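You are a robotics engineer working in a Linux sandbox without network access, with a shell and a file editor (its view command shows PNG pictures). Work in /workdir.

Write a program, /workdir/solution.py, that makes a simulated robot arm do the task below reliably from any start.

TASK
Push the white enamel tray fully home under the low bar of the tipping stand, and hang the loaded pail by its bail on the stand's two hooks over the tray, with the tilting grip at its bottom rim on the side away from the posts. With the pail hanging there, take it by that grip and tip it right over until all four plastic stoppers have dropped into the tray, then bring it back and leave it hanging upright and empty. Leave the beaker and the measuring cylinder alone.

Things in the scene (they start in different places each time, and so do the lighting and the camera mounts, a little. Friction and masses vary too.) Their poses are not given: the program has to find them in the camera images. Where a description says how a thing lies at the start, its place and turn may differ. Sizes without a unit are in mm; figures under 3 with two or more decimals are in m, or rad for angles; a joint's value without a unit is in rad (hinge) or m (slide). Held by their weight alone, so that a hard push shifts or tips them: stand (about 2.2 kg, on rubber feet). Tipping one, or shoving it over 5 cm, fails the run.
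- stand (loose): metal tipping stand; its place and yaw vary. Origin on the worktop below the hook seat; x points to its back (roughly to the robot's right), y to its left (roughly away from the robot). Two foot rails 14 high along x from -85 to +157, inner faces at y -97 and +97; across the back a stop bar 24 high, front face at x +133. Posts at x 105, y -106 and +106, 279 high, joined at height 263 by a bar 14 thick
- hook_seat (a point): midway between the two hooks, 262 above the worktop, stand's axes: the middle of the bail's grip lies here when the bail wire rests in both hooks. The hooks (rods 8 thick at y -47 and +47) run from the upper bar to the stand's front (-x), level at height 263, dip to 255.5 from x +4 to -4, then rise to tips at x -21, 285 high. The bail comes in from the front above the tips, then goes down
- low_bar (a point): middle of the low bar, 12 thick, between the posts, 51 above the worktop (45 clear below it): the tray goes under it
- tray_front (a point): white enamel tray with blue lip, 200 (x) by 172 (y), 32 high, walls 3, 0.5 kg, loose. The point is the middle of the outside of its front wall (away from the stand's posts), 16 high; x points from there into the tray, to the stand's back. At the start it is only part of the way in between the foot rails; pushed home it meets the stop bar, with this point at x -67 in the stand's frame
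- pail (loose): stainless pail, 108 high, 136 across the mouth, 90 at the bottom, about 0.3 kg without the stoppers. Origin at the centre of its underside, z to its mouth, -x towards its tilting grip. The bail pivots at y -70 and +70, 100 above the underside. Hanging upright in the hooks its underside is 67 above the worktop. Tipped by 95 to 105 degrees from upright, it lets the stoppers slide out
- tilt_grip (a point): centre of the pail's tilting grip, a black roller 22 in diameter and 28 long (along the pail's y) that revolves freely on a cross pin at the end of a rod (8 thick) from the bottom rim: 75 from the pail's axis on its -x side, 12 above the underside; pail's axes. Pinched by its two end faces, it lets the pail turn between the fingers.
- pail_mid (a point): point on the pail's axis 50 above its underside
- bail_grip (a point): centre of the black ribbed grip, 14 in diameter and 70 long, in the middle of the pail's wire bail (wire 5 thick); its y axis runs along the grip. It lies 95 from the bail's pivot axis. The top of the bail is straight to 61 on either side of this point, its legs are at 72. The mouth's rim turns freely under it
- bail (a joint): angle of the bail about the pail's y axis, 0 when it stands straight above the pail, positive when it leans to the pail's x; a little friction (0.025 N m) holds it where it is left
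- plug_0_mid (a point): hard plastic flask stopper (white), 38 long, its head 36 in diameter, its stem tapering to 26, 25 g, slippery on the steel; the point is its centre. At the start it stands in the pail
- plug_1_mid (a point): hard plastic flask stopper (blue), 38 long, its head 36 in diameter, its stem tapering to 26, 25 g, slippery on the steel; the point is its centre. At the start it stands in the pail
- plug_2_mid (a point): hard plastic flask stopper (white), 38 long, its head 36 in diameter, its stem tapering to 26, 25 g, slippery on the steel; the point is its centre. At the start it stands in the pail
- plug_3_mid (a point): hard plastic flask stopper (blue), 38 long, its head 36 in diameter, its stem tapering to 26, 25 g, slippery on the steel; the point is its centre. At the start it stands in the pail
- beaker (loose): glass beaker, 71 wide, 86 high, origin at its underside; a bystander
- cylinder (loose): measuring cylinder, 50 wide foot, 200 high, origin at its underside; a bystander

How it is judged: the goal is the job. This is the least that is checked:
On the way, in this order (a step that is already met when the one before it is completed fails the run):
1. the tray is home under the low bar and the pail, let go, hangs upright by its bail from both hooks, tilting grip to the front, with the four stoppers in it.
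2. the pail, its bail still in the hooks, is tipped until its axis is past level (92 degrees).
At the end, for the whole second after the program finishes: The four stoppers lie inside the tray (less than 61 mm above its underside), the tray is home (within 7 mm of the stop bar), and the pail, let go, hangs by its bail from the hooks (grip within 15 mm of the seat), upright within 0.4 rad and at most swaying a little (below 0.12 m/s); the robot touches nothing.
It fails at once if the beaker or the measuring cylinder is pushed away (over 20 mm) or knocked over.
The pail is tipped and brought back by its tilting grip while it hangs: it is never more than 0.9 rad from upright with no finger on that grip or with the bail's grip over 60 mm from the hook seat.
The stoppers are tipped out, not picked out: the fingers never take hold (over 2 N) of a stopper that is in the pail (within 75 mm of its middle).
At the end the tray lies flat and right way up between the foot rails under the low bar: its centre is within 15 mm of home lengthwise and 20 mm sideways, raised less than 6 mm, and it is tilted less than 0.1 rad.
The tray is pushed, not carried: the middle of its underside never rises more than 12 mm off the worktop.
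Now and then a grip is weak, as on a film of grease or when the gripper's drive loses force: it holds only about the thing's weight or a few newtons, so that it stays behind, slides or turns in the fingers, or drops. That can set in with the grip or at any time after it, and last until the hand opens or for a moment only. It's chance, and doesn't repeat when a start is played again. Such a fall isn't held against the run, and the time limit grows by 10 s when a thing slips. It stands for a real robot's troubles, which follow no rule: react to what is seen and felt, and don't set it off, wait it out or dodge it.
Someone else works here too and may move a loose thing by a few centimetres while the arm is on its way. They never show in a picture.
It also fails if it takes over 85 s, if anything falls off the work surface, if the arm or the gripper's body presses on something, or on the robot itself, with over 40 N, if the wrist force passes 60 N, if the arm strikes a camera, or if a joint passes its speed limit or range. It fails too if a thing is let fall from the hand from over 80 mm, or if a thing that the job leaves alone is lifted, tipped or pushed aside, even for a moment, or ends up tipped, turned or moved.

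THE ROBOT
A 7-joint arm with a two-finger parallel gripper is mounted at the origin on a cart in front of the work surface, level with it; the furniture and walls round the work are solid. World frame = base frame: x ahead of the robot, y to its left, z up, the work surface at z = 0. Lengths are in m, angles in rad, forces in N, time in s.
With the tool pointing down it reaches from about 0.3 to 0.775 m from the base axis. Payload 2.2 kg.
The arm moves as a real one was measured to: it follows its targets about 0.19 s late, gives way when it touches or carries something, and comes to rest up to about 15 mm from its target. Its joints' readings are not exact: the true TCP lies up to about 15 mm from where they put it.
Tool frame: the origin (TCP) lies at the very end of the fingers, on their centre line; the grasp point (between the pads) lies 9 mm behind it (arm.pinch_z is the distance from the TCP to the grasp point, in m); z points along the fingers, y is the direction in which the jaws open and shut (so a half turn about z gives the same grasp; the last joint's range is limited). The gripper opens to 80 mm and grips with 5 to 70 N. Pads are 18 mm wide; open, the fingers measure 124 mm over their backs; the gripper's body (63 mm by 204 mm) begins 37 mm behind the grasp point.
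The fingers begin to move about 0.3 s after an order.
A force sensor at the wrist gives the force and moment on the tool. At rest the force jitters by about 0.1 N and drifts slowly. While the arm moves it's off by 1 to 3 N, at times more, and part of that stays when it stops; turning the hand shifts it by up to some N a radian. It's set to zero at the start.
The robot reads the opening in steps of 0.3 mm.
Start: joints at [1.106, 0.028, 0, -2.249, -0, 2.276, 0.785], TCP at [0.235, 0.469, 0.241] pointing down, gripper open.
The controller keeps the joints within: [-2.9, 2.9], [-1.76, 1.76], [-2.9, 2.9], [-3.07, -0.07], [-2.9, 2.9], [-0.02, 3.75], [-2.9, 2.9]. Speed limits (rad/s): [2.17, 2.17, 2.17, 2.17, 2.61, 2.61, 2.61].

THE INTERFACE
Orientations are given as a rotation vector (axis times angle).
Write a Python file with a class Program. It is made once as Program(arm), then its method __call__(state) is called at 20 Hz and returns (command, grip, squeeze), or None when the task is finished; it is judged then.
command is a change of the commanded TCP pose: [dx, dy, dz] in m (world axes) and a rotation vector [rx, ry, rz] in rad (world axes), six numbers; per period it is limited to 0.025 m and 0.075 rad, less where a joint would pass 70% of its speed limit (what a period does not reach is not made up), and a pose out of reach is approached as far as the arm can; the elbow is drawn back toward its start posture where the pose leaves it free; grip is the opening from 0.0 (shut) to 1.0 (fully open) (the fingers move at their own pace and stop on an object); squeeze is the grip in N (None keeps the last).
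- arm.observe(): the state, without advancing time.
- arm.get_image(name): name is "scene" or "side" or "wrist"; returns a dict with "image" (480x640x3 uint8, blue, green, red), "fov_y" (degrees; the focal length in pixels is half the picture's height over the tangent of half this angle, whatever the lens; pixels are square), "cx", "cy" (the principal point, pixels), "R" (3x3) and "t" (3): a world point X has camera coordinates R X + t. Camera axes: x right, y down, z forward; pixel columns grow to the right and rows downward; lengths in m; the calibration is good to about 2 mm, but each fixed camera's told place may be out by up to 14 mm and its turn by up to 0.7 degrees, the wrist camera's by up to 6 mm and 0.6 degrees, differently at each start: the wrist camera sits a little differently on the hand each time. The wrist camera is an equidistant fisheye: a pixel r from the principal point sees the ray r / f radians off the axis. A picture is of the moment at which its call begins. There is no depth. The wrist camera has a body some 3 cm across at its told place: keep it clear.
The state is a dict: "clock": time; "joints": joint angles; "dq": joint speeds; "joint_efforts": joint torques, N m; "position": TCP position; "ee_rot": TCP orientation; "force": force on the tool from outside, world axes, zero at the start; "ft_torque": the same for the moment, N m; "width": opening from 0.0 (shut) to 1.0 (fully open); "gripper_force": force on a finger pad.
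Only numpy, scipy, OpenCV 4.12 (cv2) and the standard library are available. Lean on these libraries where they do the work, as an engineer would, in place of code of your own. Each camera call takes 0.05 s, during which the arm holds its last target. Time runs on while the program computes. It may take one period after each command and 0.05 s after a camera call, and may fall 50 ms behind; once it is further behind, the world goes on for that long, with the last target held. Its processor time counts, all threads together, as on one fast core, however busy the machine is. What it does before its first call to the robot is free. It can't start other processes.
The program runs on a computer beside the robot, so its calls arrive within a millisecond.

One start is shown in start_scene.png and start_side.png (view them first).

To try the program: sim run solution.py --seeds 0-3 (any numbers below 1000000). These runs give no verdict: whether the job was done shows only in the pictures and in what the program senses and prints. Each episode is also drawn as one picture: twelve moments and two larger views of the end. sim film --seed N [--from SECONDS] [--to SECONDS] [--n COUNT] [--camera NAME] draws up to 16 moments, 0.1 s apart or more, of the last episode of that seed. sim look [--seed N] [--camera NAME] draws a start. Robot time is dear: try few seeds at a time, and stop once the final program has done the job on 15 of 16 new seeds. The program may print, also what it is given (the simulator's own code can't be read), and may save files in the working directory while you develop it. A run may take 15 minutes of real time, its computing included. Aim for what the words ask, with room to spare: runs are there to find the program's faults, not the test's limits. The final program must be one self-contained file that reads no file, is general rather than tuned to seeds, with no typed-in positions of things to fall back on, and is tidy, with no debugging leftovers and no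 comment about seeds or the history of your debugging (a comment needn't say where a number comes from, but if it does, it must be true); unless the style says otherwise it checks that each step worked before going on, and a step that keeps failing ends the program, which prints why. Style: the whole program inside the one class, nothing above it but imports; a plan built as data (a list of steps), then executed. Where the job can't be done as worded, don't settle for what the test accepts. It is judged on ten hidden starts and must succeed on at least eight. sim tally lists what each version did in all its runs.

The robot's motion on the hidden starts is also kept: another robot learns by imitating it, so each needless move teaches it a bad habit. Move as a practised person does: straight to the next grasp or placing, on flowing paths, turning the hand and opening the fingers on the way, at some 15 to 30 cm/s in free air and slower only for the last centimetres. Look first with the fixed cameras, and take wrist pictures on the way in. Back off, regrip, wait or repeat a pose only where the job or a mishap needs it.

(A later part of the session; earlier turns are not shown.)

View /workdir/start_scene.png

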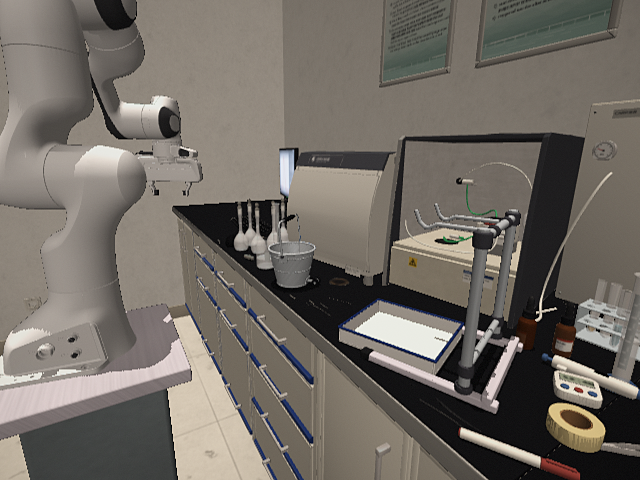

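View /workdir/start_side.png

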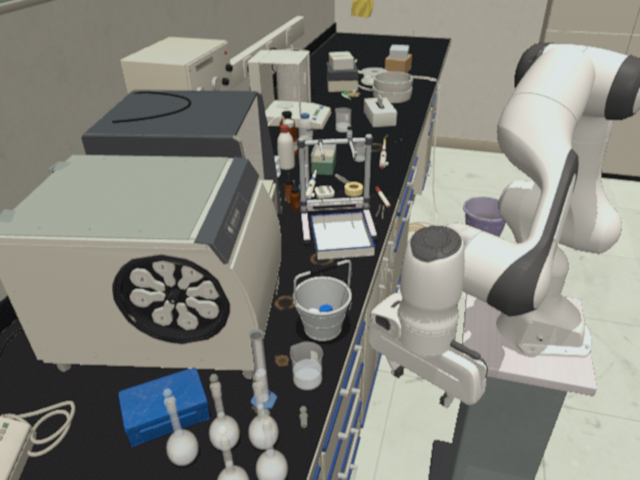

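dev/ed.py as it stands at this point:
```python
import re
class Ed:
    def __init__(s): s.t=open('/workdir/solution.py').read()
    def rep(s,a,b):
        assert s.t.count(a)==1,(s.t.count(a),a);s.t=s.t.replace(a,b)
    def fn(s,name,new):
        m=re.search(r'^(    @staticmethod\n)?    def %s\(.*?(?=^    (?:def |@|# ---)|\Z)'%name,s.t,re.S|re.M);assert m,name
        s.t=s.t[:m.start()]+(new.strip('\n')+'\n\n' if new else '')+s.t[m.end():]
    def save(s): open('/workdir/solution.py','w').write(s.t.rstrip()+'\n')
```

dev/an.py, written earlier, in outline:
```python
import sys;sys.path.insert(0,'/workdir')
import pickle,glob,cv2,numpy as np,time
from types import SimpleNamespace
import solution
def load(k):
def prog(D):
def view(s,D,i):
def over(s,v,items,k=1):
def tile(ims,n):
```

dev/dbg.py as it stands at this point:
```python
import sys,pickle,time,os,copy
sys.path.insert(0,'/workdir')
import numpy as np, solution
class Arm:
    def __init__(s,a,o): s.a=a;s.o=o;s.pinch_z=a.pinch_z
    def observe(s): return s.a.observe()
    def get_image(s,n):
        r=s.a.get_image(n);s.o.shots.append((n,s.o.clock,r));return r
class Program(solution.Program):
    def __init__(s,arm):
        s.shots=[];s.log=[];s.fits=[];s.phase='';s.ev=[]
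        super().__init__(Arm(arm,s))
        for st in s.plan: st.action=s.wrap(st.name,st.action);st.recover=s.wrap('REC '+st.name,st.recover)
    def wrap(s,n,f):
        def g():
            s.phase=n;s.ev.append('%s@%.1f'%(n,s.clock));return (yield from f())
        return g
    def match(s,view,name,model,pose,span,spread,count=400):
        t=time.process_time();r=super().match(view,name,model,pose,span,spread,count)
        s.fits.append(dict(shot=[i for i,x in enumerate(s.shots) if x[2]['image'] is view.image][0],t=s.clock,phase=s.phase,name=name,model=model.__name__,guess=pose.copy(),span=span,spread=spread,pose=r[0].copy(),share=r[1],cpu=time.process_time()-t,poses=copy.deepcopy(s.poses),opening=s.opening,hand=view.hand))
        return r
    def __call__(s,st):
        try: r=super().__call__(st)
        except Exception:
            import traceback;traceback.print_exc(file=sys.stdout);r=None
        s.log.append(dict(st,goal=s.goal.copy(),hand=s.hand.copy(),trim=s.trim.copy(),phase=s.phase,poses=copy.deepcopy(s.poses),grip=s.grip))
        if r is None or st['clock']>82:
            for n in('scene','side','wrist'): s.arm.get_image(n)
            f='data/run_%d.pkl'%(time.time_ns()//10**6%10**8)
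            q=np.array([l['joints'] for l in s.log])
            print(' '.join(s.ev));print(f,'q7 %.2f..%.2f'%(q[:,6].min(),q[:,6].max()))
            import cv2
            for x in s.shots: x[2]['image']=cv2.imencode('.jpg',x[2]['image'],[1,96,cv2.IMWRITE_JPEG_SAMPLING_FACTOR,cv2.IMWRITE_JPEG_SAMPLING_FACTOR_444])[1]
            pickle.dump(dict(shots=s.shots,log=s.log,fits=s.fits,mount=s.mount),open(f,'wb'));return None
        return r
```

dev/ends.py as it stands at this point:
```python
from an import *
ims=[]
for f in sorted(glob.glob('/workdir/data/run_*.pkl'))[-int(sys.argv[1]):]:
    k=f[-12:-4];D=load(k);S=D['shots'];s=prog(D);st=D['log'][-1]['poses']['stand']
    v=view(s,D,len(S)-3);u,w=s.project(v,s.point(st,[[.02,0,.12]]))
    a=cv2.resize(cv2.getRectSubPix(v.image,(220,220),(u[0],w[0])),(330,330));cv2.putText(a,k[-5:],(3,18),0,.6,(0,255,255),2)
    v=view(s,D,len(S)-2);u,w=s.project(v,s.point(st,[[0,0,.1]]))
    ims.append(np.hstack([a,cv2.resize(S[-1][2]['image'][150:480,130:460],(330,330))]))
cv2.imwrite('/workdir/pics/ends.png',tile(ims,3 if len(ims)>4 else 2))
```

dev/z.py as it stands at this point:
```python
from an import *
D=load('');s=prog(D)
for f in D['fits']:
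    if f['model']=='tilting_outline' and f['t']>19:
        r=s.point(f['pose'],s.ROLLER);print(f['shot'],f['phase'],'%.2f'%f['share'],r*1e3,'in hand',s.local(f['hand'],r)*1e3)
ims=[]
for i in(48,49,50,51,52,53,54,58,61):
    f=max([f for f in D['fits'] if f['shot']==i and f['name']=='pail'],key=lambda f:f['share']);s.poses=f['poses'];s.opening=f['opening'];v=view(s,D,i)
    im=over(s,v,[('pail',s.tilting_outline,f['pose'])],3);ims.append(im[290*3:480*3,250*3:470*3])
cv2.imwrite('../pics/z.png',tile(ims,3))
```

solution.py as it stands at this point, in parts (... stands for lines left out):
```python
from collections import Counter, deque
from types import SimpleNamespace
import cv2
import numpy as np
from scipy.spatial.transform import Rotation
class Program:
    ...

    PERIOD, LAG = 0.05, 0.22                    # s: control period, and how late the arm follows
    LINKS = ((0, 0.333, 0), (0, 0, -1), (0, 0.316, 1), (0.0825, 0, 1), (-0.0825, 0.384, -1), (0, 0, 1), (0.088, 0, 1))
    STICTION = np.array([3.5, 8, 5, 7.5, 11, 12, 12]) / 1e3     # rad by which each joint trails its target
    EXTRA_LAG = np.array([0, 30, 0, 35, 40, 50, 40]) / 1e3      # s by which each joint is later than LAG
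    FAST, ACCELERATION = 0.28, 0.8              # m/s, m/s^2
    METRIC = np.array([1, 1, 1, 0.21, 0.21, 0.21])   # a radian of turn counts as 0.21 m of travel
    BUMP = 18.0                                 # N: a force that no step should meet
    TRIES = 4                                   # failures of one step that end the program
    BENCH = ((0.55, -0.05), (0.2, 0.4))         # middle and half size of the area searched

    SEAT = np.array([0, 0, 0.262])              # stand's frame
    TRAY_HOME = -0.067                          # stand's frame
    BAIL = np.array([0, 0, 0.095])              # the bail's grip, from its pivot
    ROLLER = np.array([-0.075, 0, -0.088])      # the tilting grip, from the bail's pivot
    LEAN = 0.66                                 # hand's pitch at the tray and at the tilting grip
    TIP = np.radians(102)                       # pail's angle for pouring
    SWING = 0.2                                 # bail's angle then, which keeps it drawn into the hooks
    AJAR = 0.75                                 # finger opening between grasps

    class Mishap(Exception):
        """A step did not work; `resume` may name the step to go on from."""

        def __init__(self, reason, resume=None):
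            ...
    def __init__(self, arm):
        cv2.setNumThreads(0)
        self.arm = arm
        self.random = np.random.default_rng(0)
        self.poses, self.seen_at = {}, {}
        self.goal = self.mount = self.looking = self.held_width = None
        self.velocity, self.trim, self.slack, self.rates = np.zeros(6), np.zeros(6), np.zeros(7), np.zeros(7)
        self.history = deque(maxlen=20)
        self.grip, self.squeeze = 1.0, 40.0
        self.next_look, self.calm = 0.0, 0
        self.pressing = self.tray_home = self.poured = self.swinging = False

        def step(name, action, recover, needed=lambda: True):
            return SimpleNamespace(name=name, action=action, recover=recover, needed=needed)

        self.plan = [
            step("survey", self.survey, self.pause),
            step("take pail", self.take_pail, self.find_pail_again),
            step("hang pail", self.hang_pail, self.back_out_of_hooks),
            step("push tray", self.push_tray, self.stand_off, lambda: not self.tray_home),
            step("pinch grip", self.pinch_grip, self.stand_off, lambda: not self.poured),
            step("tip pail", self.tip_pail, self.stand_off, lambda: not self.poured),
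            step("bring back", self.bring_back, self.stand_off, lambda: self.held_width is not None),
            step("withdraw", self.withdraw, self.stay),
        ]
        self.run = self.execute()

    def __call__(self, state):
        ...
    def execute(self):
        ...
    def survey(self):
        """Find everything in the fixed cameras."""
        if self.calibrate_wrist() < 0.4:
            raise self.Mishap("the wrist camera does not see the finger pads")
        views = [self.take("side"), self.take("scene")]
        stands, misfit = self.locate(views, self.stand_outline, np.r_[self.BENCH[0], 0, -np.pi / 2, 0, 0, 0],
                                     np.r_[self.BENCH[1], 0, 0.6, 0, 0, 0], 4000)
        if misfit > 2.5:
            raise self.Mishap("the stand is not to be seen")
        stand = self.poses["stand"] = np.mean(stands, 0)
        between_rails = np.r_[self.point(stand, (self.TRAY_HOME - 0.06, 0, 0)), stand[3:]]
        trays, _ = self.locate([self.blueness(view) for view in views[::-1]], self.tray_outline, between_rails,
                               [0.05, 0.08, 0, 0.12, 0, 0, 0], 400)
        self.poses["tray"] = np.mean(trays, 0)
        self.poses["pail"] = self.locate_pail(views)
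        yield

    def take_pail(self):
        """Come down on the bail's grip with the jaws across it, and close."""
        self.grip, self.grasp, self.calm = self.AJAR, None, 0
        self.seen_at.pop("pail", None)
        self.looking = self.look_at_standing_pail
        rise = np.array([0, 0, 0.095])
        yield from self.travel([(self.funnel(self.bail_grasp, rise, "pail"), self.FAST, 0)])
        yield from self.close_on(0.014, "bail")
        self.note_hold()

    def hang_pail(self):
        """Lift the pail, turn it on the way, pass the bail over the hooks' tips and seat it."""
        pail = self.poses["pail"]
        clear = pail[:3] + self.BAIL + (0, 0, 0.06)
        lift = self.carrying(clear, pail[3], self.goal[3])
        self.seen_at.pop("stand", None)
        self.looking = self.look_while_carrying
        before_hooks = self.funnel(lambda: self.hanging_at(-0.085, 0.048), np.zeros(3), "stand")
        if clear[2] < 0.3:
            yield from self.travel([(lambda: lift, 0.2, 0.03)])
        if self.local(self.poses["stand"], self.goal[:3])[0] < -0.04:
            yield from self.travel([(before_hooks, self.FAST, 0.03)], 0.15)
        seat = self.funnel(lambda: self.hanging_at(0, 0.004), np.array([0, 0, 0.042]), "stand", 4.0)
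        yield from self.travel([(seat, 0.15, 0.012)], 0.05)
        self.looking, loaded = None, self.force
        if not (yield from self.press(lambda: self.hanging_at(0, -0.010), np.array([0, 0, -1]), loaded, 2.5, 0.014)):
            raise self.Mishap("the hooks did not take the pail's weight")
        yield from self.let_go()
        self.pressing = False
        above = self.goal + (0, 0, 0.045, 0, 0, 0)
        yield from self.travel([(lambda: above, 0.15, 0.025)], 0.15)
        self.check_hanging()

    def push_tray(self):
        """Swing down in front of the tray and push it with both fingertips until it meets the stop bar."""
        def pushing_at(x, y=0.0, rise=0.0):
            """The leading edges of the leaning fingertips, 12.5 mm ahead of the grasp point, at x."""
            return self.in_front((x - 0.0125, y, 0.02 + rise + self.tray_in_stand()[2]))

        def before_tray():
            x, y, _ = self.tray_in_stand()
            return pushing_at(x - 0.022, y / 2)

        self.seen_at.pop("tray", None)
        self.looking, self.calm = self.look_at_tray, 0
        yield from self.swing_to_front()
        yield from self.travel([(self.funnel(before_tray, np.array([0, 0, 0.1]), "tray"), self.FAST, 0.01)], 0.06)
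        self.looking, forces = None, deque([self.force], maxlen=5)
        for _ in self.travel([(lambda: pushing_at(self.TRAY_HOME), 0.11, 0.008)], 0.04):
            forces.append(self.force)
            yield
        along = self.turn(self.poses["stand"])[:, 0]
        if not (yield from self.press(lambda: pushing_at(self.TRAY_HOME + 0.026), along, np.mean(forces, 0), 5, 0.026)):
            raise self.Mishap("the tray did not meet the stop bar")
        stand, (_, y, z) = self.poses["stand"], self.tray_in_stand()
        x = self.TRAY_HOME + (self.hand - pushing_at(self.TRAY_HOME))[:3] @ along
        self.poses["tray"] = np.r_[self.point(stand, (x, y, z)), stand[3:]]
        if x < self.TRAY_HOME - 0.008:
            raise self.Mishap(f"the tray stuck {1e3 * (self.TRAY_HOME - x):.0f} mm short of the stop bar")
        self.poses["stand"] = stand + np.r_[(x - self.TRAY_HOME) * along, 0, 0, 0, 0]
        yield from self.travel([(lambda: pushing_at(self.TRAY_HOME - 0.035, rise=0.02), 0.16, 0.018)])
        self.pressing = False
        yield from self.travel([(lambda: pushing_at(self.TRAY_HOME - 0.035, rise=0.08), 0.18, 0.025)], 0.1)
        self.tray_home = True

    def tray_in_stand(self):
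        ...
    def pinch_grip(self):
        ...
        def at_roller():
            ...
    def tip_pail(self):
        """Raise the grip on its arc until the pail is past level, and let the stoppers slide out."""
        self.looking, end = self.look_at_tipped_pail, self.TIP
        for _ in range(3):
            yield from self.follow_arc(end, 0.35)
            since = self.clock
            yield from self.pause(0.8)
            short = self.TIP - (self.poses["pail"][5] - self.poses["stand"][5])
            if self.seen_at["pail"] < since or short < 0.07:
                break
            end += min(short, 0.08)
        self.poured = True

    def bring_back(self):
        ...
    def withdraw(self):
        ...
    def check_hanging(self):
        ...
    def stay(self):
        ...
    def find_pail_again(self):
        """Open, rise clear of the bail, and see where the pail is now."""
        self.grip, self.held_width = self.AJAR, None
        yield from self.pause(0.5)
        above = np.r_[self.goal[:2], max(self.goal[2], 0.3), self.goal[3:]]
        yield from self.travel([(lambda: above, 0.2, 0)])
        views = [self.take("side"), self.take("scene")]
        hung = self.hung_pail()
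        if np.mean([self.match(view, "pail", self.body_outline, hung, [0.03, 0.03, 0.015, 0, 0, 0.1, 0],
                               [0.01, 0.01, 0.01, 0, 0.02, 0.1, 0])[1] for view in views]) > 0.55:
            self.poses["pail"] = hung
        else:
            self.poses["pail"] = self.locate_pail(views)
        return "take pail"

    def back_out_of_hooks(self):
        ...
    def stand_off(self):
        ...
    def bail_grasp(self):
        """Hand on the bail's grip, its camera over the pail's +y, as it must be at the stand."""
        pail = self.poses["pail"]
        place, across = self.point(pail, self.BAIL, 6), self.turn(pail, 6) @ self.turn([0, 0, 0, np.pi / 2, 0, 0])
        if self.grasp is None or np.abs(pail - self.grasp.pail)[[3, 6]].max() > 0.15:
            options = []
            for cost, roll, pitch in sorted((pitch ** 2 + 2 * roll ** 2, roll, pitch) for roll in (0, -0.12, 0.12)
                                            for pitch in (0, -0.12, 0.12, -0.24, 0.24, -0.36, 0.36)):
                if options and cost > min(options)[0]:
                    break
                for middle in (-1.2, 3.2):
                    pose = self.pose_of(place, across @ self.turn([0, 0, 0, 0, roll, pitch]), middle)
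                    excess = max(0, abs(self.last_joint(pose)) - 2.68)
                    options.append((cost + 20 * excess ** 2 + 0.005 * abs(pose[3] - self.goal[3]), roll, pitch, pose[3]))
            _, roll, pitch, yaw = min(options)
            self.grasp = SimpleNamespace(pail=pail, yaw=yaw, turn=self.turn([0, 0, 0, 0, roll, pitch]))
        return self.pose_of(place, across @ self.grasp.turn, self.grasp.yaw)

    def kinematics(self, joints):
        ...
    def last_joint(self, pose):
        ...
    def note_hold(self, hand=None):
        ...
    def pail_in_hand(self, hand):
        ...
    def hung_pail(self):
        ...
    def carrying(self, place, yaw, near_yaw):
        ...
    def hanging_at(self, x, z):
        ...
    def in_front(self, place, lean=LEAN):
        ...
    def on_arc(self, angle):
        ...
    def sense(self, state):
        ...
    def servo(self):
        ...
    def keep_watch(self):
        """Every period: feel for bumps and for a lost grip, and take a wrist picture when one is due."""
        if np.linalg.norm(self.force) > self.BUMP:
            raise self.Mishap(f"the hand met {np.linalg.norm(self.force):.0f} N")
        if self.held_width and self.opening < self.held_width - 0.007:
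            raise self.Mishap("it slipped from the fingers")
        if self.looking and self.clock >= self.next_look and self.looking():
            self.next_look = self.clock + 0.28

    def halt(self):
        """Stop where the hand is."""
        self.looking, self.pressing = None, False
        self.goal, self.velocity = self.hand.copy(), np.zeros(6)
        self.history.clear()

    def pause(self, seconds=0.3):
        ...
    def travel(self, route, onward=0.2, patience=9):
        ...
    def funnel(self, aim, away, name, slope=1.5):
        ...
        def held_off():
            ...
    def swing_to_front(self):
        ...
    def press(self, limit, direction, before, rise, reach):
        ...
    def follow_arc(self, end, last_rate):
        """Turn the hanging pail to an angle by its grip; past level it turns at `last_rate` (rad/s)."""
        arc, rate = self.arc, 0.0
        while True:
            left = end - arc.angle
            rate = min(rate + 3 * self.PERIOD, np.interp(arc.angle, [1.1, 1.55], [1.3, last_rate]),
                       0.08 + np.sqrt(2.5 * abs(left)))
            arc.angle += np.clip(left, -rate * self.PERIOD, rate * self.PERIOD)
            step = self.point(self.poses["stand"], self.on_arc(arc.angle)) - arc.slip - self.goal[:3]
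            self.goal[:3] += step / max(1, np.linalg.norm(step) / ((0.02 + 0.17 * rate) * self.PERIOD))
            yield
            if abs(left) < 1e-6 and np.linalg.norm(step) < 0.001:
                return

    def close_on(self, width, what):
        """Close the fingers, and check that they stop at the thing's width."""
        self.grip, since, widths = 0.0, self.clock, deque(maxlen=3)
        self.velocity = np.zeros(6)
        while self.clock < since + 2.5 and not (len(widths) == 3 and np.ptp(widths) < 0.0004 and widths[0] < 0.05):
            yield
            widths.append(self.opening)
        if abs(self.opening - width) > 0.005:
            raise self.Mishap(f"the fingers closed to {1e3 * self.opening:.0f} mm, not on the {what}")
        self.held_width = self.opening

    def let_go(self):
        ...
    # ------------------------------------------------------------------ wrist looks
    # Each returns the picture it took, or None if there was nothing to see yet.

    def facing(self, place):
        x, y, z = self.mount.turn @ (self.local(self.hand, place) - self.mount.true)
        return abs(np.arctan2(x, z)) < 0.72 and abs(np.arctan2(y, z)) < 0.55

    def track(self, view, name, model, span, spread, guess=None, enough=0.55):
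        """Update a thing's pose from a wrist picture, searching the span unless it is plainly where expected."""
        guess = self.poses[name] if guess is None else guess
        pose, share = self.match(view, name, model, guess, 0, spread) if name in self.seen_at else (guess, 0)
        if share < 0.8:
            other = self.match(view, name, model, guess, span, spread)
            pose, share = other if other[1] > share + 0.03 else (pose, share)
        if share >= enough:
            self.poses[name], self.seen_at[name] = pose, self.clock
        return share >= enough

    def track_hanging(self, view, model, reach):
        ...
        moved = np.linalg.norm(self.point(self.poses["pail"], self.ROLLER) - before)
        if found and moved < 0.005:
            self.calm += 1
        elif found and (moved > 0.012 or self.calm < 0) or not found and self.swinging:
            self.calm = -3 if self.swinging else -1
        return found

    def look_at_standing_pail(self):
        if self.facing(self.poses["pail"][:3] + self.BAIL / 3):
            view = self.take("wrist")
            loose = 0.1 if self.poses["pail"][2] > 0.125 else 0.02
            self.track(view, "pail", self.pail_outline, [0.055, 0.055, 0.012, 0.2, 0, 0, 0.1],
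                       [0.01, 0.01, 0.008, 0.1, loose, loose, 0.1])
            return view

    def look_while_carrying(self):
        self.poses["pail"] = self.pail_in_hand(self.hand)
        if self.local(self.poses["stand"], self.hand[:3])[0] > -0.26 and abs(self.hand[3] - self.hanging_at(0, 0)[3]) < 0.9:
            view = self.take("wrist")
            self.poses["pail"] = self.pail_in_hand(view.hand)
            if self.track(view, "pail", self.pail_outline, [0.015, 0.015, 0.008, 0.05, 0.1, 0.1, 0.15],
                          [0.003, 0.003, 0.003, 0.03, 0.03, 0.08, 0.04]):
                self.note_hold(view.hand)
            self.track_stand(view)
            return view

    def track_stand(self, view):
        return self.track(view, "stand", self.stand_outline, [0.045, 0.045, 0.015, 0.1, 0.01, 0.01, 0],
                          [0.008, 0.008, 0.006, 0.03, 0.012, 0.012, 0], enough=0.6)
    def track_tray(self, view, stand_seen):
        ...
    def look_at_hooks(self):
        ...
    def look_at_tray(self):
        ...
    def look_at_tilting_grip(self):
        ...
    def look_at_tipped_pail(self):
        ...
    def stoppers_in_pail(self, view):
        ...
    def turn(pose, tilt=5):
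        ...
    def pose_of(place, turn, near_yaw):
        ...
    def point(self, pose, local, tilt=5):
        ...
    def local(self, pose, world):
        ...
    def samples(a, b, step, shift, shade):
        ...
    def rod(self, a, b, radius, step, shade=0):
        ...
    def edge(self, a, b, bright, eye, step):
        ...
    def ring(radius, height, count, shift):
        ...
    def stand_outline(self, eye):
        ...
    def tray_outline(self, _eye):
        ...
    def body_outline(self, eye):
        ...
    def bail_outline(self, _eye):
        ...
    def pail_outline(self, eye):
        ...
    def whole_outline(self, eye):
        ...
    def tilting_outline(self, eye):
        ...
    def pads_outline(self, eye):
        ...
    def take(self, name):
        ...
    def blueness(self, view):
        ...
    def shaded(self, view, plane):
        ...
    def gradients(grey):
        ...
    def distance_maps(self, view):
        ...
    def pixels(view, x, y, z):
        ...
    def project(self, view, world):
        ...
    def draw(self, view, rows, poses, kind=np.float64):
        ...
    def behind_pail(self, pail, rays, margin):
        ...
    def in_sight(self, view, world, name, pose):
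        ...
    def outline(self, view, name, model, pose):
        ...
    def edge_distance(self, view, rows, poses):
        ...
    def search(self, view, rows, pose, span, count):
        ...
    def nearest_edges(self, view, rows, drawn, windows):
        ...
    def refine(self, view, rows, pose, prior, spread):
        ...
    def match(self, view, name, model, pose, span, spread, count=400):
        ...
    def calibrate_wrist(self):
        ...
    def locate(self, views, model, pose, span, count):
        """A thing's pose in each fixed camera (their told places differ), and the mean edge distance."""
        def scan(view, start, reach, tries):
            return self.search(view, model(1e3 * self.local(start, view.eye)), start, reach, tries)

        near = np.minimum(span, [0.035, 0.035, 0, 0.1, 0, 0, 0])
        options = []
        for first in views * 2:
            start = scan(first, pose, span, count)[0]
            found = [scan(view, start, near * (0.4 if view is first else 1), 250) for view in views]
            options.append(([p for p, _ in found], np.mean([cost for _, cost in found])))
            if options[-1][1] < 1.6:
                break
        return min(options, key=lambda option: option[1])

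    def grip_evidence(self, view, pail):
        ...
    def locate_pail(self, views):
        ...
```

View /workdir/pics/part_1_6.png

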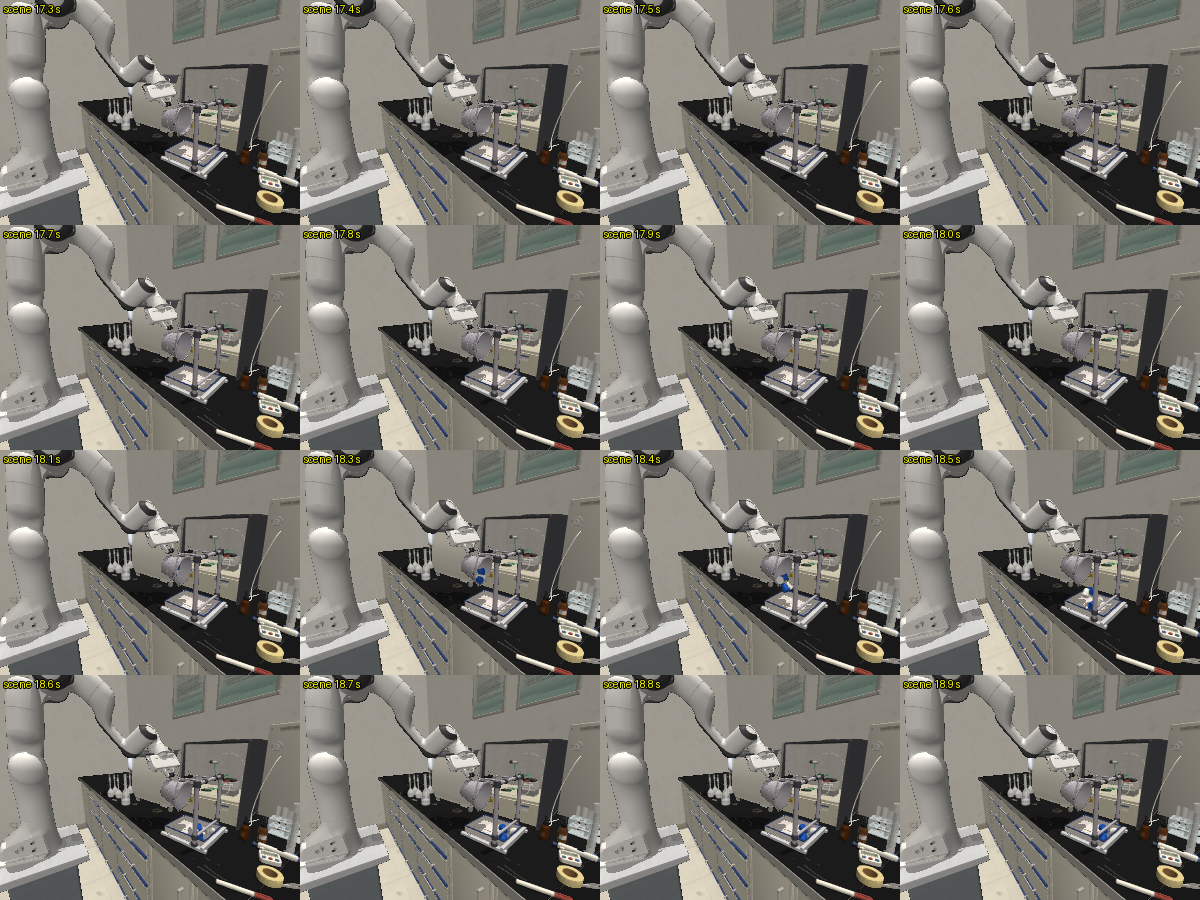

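```bash
cd /workdir; cat > dev/p4.py <<'E'
from ed import *
e=Ed()
e.rep("SWING = 0.2 ","SWING = 0.32")
e.rep("yield from self.follow_arc(end, 0.35)","yield from self.follow_arc(end, 0.25)")
e.rep("np.interp(arc.angle, [1.1, 1.55], [1.3, last_rate])","np.interp(arc.angle, [1.15, 1.6], [1.3, last_rate])")
e.fn('look_at_standing_pail','''
    def look_at_standing_pail(self):
        """Fit the pail's body and then its bail; the hand may go down only while the bail is confirmed."""
        if self.facing(self.poses["pail"][:3] + self.BAIL / 3):
            view = self.take("wrist")
            level = 0.015 if self.poses["pail"][2] < 0.125 else 0.06
            if not self.track(view, "pail", self.body_outline, [0.055, 0.055, 0.015, 0, 0, 0, 0],
                              [0.01, 0.01, 0.008, 0, level, level, 0], enough=0.6):
                self.seen_at.pop("bail", None)
            elif self.in_sight(view, self.point(self.poses["pail"], [self.BAIL], 6), "pail", self.poses["pail"])[0]:
                self.seen_at.pop("bail", None)
                if self.track(view, "pail", self.bail_outline, [0, 0, 0, 0.45, 0, 0, 0.55],
                              [0.002, 0.002, 0.002, 0.1, 0.01, 0, 0.1], count=700):
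                    self.track(view, "pail", self.pail_outline, 0, [0.004, 0.004, 0.004, 0.05, level, level, 0.05])
                    self.seen_at["bail"] = self.clock
            return view
''')
e.rep("guess=None, enough=0.55):","guess=None, enough=0.55, count=400):")
e.rep('''        if share < 0.8:
            other = self.match(view, name, model, guess, span, spread)''','''        if share < 0.8 and np.any(span):
            other = self.match(view, name, model, guess, span, spread, count)''')
e.fn('take_pail','''
    def take_pail(self):
        """Come down on the bail's grip with the jaws across it, and close."""
        if abs(self.poses["pail"][6]) > 1.0:
            raise self.Mishap("the bail lies too far over to be taken from above")
        self.grip, self.grasp, self.calm = self.AJAR, None, 0
        self.seen_at.clear()
        self.looking, self.wary = self.look_at_standing_pail, True
        yield from self.travel([(self.funnel(self.bail_grasp, np.array([0, 0, 0.095]), "bail"), self.FAST, 0)])
        yield from self.close_on(0.014, "bail")
        self.note_hold()
''')
e.fn('hang_pail','''
    def hang_pail(self):
        """Lift the pail, turn it on the way, pass the bail over the hooks' tips and seat it."""
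        pail = self.poses["pail"]
        x, _, z = self.local(self.poses["stand"], pail[:3] + self.BAIL) - self.SEAT
        under_hooks = x > -0.075 and z < -0.02
        lift = self.carrying(pail[:3] + self.BAIL + (0, 0, 0.04 if under_hooks else 0.055), pail[3], self.goal[3])
        route = [(lambda: lift, 0.2, 0.006 if under_hooks else 0.03)] if z < 0.03 else []
        if under_hooks:
            route.append((lambda: self.hanging_at(-0.085, z + 0.04), 0.15, 0.015))
        if under_hooks or x < -0.04:
            route.append((self.funnel(lambda: self.hanging_at(-0.085, 0.048), np.zeros(3), "stand"), self.FAST, 0.03))
        route.append((self.funnel(lambda: self.hanging_at(0, 0.004), np.array([0, 0, 0.042]), "stand", 4.0), 0.15, 0.012))
        self.seen_at.pop("stand", None)
        self.looking = self.look_while_carrying
        yield from self.travel(route, 0.05)
        self.looking, loaded = None, self.force
        if not (yield from self.press(lambda: self.hanging_at(0, -0.012), np.array([0, 0, -1]), loaded, 2.5, 0.018)):
            raise self.Mishap("the hooks did not take the pail's weight")
        yield from self.let_go()
        self.pressing = False
        above = self.goal + (0, 0, 0.045, 0, 0, 0)
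        yield from self.travel([(lambda: above, 0.15, 0.025)], 0.15)
        self.check_hanging()
''')
e.rep('''        place, across = self.point(pail, self.BAIL, 6), self.turn(pail, 6) @ self.turn([0, 0, 0, np.pi / 2, 0, 0])
''','''        place = self.point(pail, self.BAIL, 6)
        across = self.turn(np.r_[pail[:5], np.clip(pail[6], -0.45, 0.45)]) @ self.turn([0, 0, 0, np.pi / 2, 0, 0])
''')
e.rep('''            options = []
            for cost, roll''','''            options, turning = [], 0.005 if self.grasp is None else 0.04
            for cost, roll''')
e.rep("+ 0.005 * abs(pose[3]","+ turning * abs(pose[3]")
e.rep('''        if self.held_width and self.opening''','''        self.forces.append(self.force)
        if self.wary and np.linalg.norm(self.force - self.forces[0]) > self.TOUCH:
            raise self.Mishap("the fingers touched something on their way")
        if self.held_width and self.opening''')
e.rep("self.looking, self.pressing = None, False","self.looking, self.pressing, self.wary = None, False, False")
e.rep("self.pressing = self.tray_home","self.pressing = self.wary = self.tray_home")
e.rep("self.history = deque(maxlen=20)","self.history, self.forces = deque(maxlen=20), deque(maxlen=6)")
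e.rep("    BUMP = 18.0                                 # N: a force that no step should meet","    BUMP, TOUCH = 18.0, 6.0                     # N: more than any step needs; a jolt on the way to a grasp")
e.rep('''self.grip, since, widths = 0.0, self.clock, deque(maxlen=3)
        self.velocity = np.zeros(6)''','''self.grip, since, widths = 0.0, self.clock, deque(maxlen=3)
        self.velocity, self.wary = np.zeros(6), False''')
e.rep('''        self.looking, forces = None, deque([self.force], maxlen=5)
        for _ in self.travel([(lambda: pushing_at(self.TRAY_HOME), 0.11, 0.008)], 0.04):
            forces.append(self.force)
            yield
        along = self.turn(self.poses["stand"])[:, 0]
''','''        self.looking, self.wary = None, False
        yield from self.travel([(lambda: pushing_at(self.TRAY_HOME), 0.11, 0.008)], 0.04)
        along, sliding = self.turn(self.poses["stand"])[:, 0], np.mean(self.forces, 0)
''')
e.rep("along, np.mean(forces, 0), 5,","along, sliding, 5,")
e.rep("self.looking, self.calm = self.look_at_tray, 0","self.looking, self.calm, self.wary = self.look_at_tray, 0, True")
e.rep("self.looking, loaded = None, self.force","self.looking, loaded = None, np.mean(self.forces, 0)")
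e.rep("self.locate_pail(views)\n        return","self.locate_pail(views, self.poses[\"pail\"][3])\n        return")
e.fn('locate_pail','''
    def locate_pail(self, views, last_yaw=None):
        """The pail standing on the worktop: first its body, then its bail, then which way it faces."""
        bodies, misfit = self.locate(views, self.body_outline, np.r_[self.BENCH[0], 0.1, np.zeros(4)],
                                     np.r_[self.BENCH[1], np.zeros(5)], 2500)
        if misfit > 2.4:
            raise self.Mishap("no upright pail is to be seen on the worktop")
        bodies = [self.match(view, "pail", self.body_outline, body, 0, [0.01, 0.01, 0.005, 0, 0, 0, 0])[0]
                  for view, body in zip(views, bodies)]
        if last_yaw is None:
            yaw, lean = np.meshgrid(np.arange(0, np.pi, 0.07), np.arange(-0.9, 0.91, 0.05))
        else:
            yaw, lean = np.meshgrid(last_yaw + np.arange(-0.9, 0.91, 0.06), np.arange(-2.2, 2.21, 0.05))
        turns = np.zeros((yaw.size, 7))
        turns[:, 3], turns[:, 6] = yaw.ravel(), lean.ravel()
        misfits = sum(self.edge_distance(view, self.bail_outline(None), body + turns) for view, body in zip(views, bodies))
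        bodies = [body + turns[misfits.argmin()] for body in bodies]
        pail = np.mean(bodies, 0)
        if last_yaw is None and sum(self.grip_evidence(view, body) for view, body in zip(views, bodies)) < 0:
            pail[3], pail[6] = pail[3] + np.pi, -pail[6]
        return pail
''')
e.save()
E
cd dev; python3 p4.py; cd ..
python3 - <<'E'
s=open('/workdir/dev/dbg.py').read()
s=s.replace("            s.phase=n;","            if n=='withdraw': s.arm.get_image('wrist');s.rel=len(s.shots)-1\n            s.phase=n;").replace("mount=s.mount)","mount=s.mount,rel=getattr(s,'rel',-1))")
open('/workdir/dev/dbg.py','w').write(s)
s=open('/workdir/dev/ends.py').read()
s=s.replace("ims.append(np.hstack([a,","ims.append(np.hstack([a,cv2.resize(S[D.get('rel',-1)][2]['image'][200:420,160:540],(330,330)),").replace("3 if len(ims)>4 else 2","2")
open('/workdir/dev/ends.py','w').write(s)
E
mkdir -p data/old; mv data/run_* data/old; sim run dev/dbg.py --seeds 3,4,5,7,8,9 | grep -v drawn; python3 dev/ends.py 6
```

View /workdir/pics/ends.png

```text
seed 3: ran (26.39 s, 0.19 s of it while the program computed)
  peaks (forces smoothed over 0.04 s; joint_speed as a share of its limit): {'wrist_N': 11.45, 'joint_speed': 0.61}
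  printed:
    survey@0.0 take pail@0.4 hang pail@4.8 push tray@10.0 pinch grip@15.2 tip pail@17.0 bring back@20.6 withdraw@23.1
    data/run_22327135.pkl q7 -1.96..0.79
seed 4: ran (26.4 s, 0.2 s of it while the program computed)
  peaks (forces smoothed over 0.04 s; joint_speed as a share of its limit): {'wrist_N': 10.97, 'joint_speed': 0.47}
  printed:
    survey@0.0 take pail@0.4 hang pail@5.5 push tray@10.2 pinch grip@15.3 tip pail@17.0 bring back@20.8 withdraw@23.1
    data/run_22362599.pkl q7 -1.32..2.65
seed 5: ran (25.47 s, 0.38 s of it while the program computed)
  peaks (forces smoothed over 0.04 s; joint_speed as a share of its limit): {'wrist_N': 13.71, 'joint_speed': 0.56}
  printed:
    survey@0.0 take pail@0.6 hang pail@4.7 push tray@9.2 pinch grip@14.3 tip pail@16.0 bring back@19.7 withdraw@22.1
    data/run_22372934.pkl q7 -1.32..0.79
seed 7: ran (25.38 s, 0.18 s of it while the program computed)
  peaks (forces smoothed over 0.04 s; joint_speed as a share of its limit): {'wrist_N': 12.92, 'joint_speed': 0.51}
  printed:
    survey@0.0 take pail@0.4 hang pail@4.8 push tray@9.1 pinch grip@14.3 tip pail@16.0 bring back@19.7 withdraw@22.1
    data/run_22399898.pkl q7 -1.29..2.10
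seed 8: ran (24.53 s, 0.18 s of it while the program computed)
  peaks (forces smoothed over 0.04 s; joint_speed as a share of its limit): {'wrist_N': 13.44, 'joint_speed': 0.61}
  printed:
    survey@0.0 take pail@0.4 hang pail@4.4 push tray@8.1 pinch grip@13.3 tip pail@15.2 bring back@18.8 withdraw@21.3
    data/run_22720973.pkl q7 -1.41..1.09
seed 9: ran (26.01 s, 0.26 s of it while the program computed)
  peaks (forces smoothed over 0.04 s; joint_speed as a share of its limit): {'wrist_N': 12.21, 'joint_speed': 0.52}
  printed:
    survey@0.0 take pail@0.5 hang pail@4.9 push tray@9.6 pinch grip@14.5 tip pail@16.7 bring back@20.3 withdraw@22.8
    data/run_22776194.pkl q7 -1.29..1.71
6 run
```

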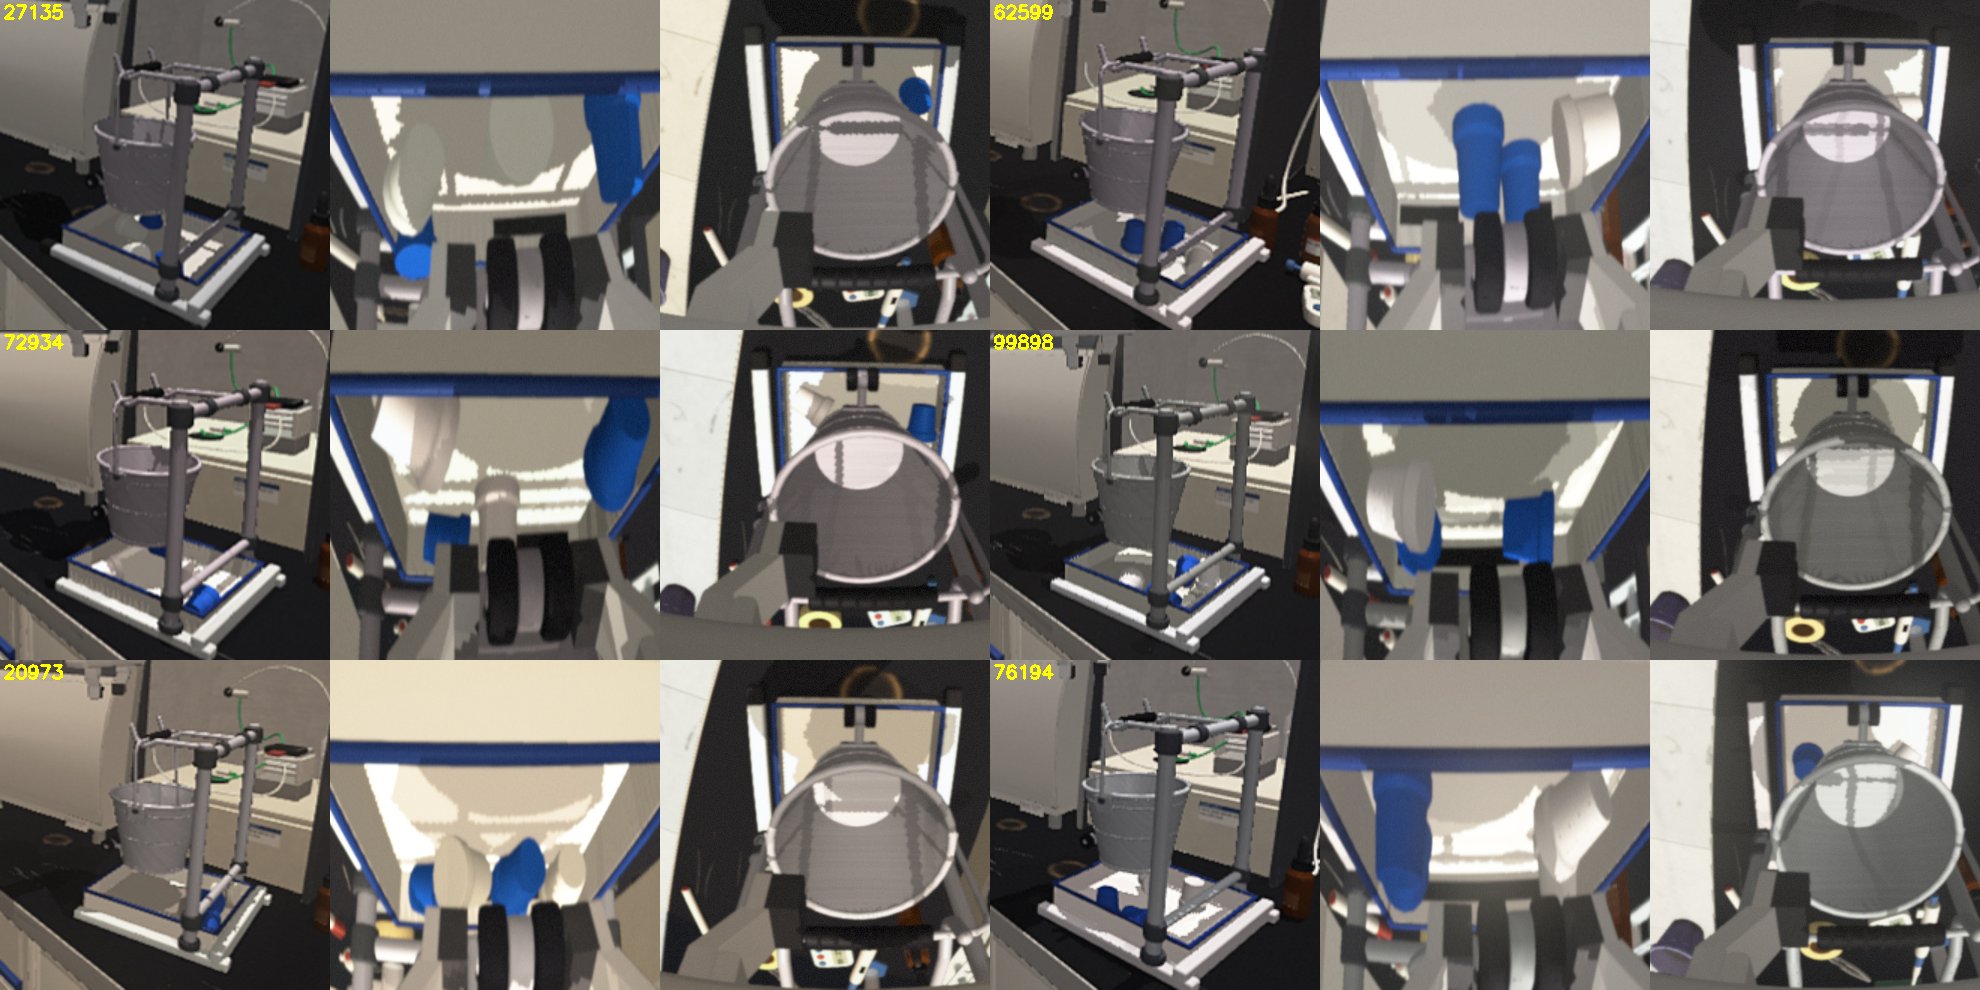

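```bash
cd /workdir; cat > dev/z.py <<'E'
from an import *
ims=[]
fs=sorted(glob.glob('/workdir/data/run_*.pkl'))
for f in fs:
    D=pickle.load(open(f,'rb'));s=prog(D)
    a=[x for x in D['fits'] if x['name']=='pail' and x['phase']=='hang pail' and x['share']>.6][0];b=[x for x in D['fits'] if x['name']=='pail' and x['phase']=='withdraw'][-1]
    for x in(a,b):
        D['shots'][x['shot']][2]['image']=cv2.imdecode(D['shots'][x['shot']][2]['image'],1);v=view(s,D,x['shot'])
        an=np.arange(24)*np.pi/12;u,w=s.project(v,s.point(x['pose'],np.c_[.06*np.cos(an),.06*np.sin(an),0*an+.008]))
        m=cv2.fillPoly(np.zeros((480,640),np.uint8),[np.c_[u,w].astype(np.int32)],1)>0
        L=np.log(cv2.GaussianBlur(v.image.astype(np.float32),(0,0),2)+1);ch=L-L.mean(2,keepdims=True);d=ch-np.median(ch[m],0)
        br=L.mean(2)-np.percentile(L.mean(2)[m],30)
        c=(u.mean(),w.mean());cut=lambda i:cv2.getRectSubPix(i,(240,240),c)
        ims.append(np.vstack([cut(v.image),cut(np.clip(128+d*2000,0,255).astype(np.uint8)*m[...,None])]))
cv2.imwrite('../pics/z.png',tile(ims,6))
E
cd dev; python3 z.py
```

View /workdir/pics/z.png

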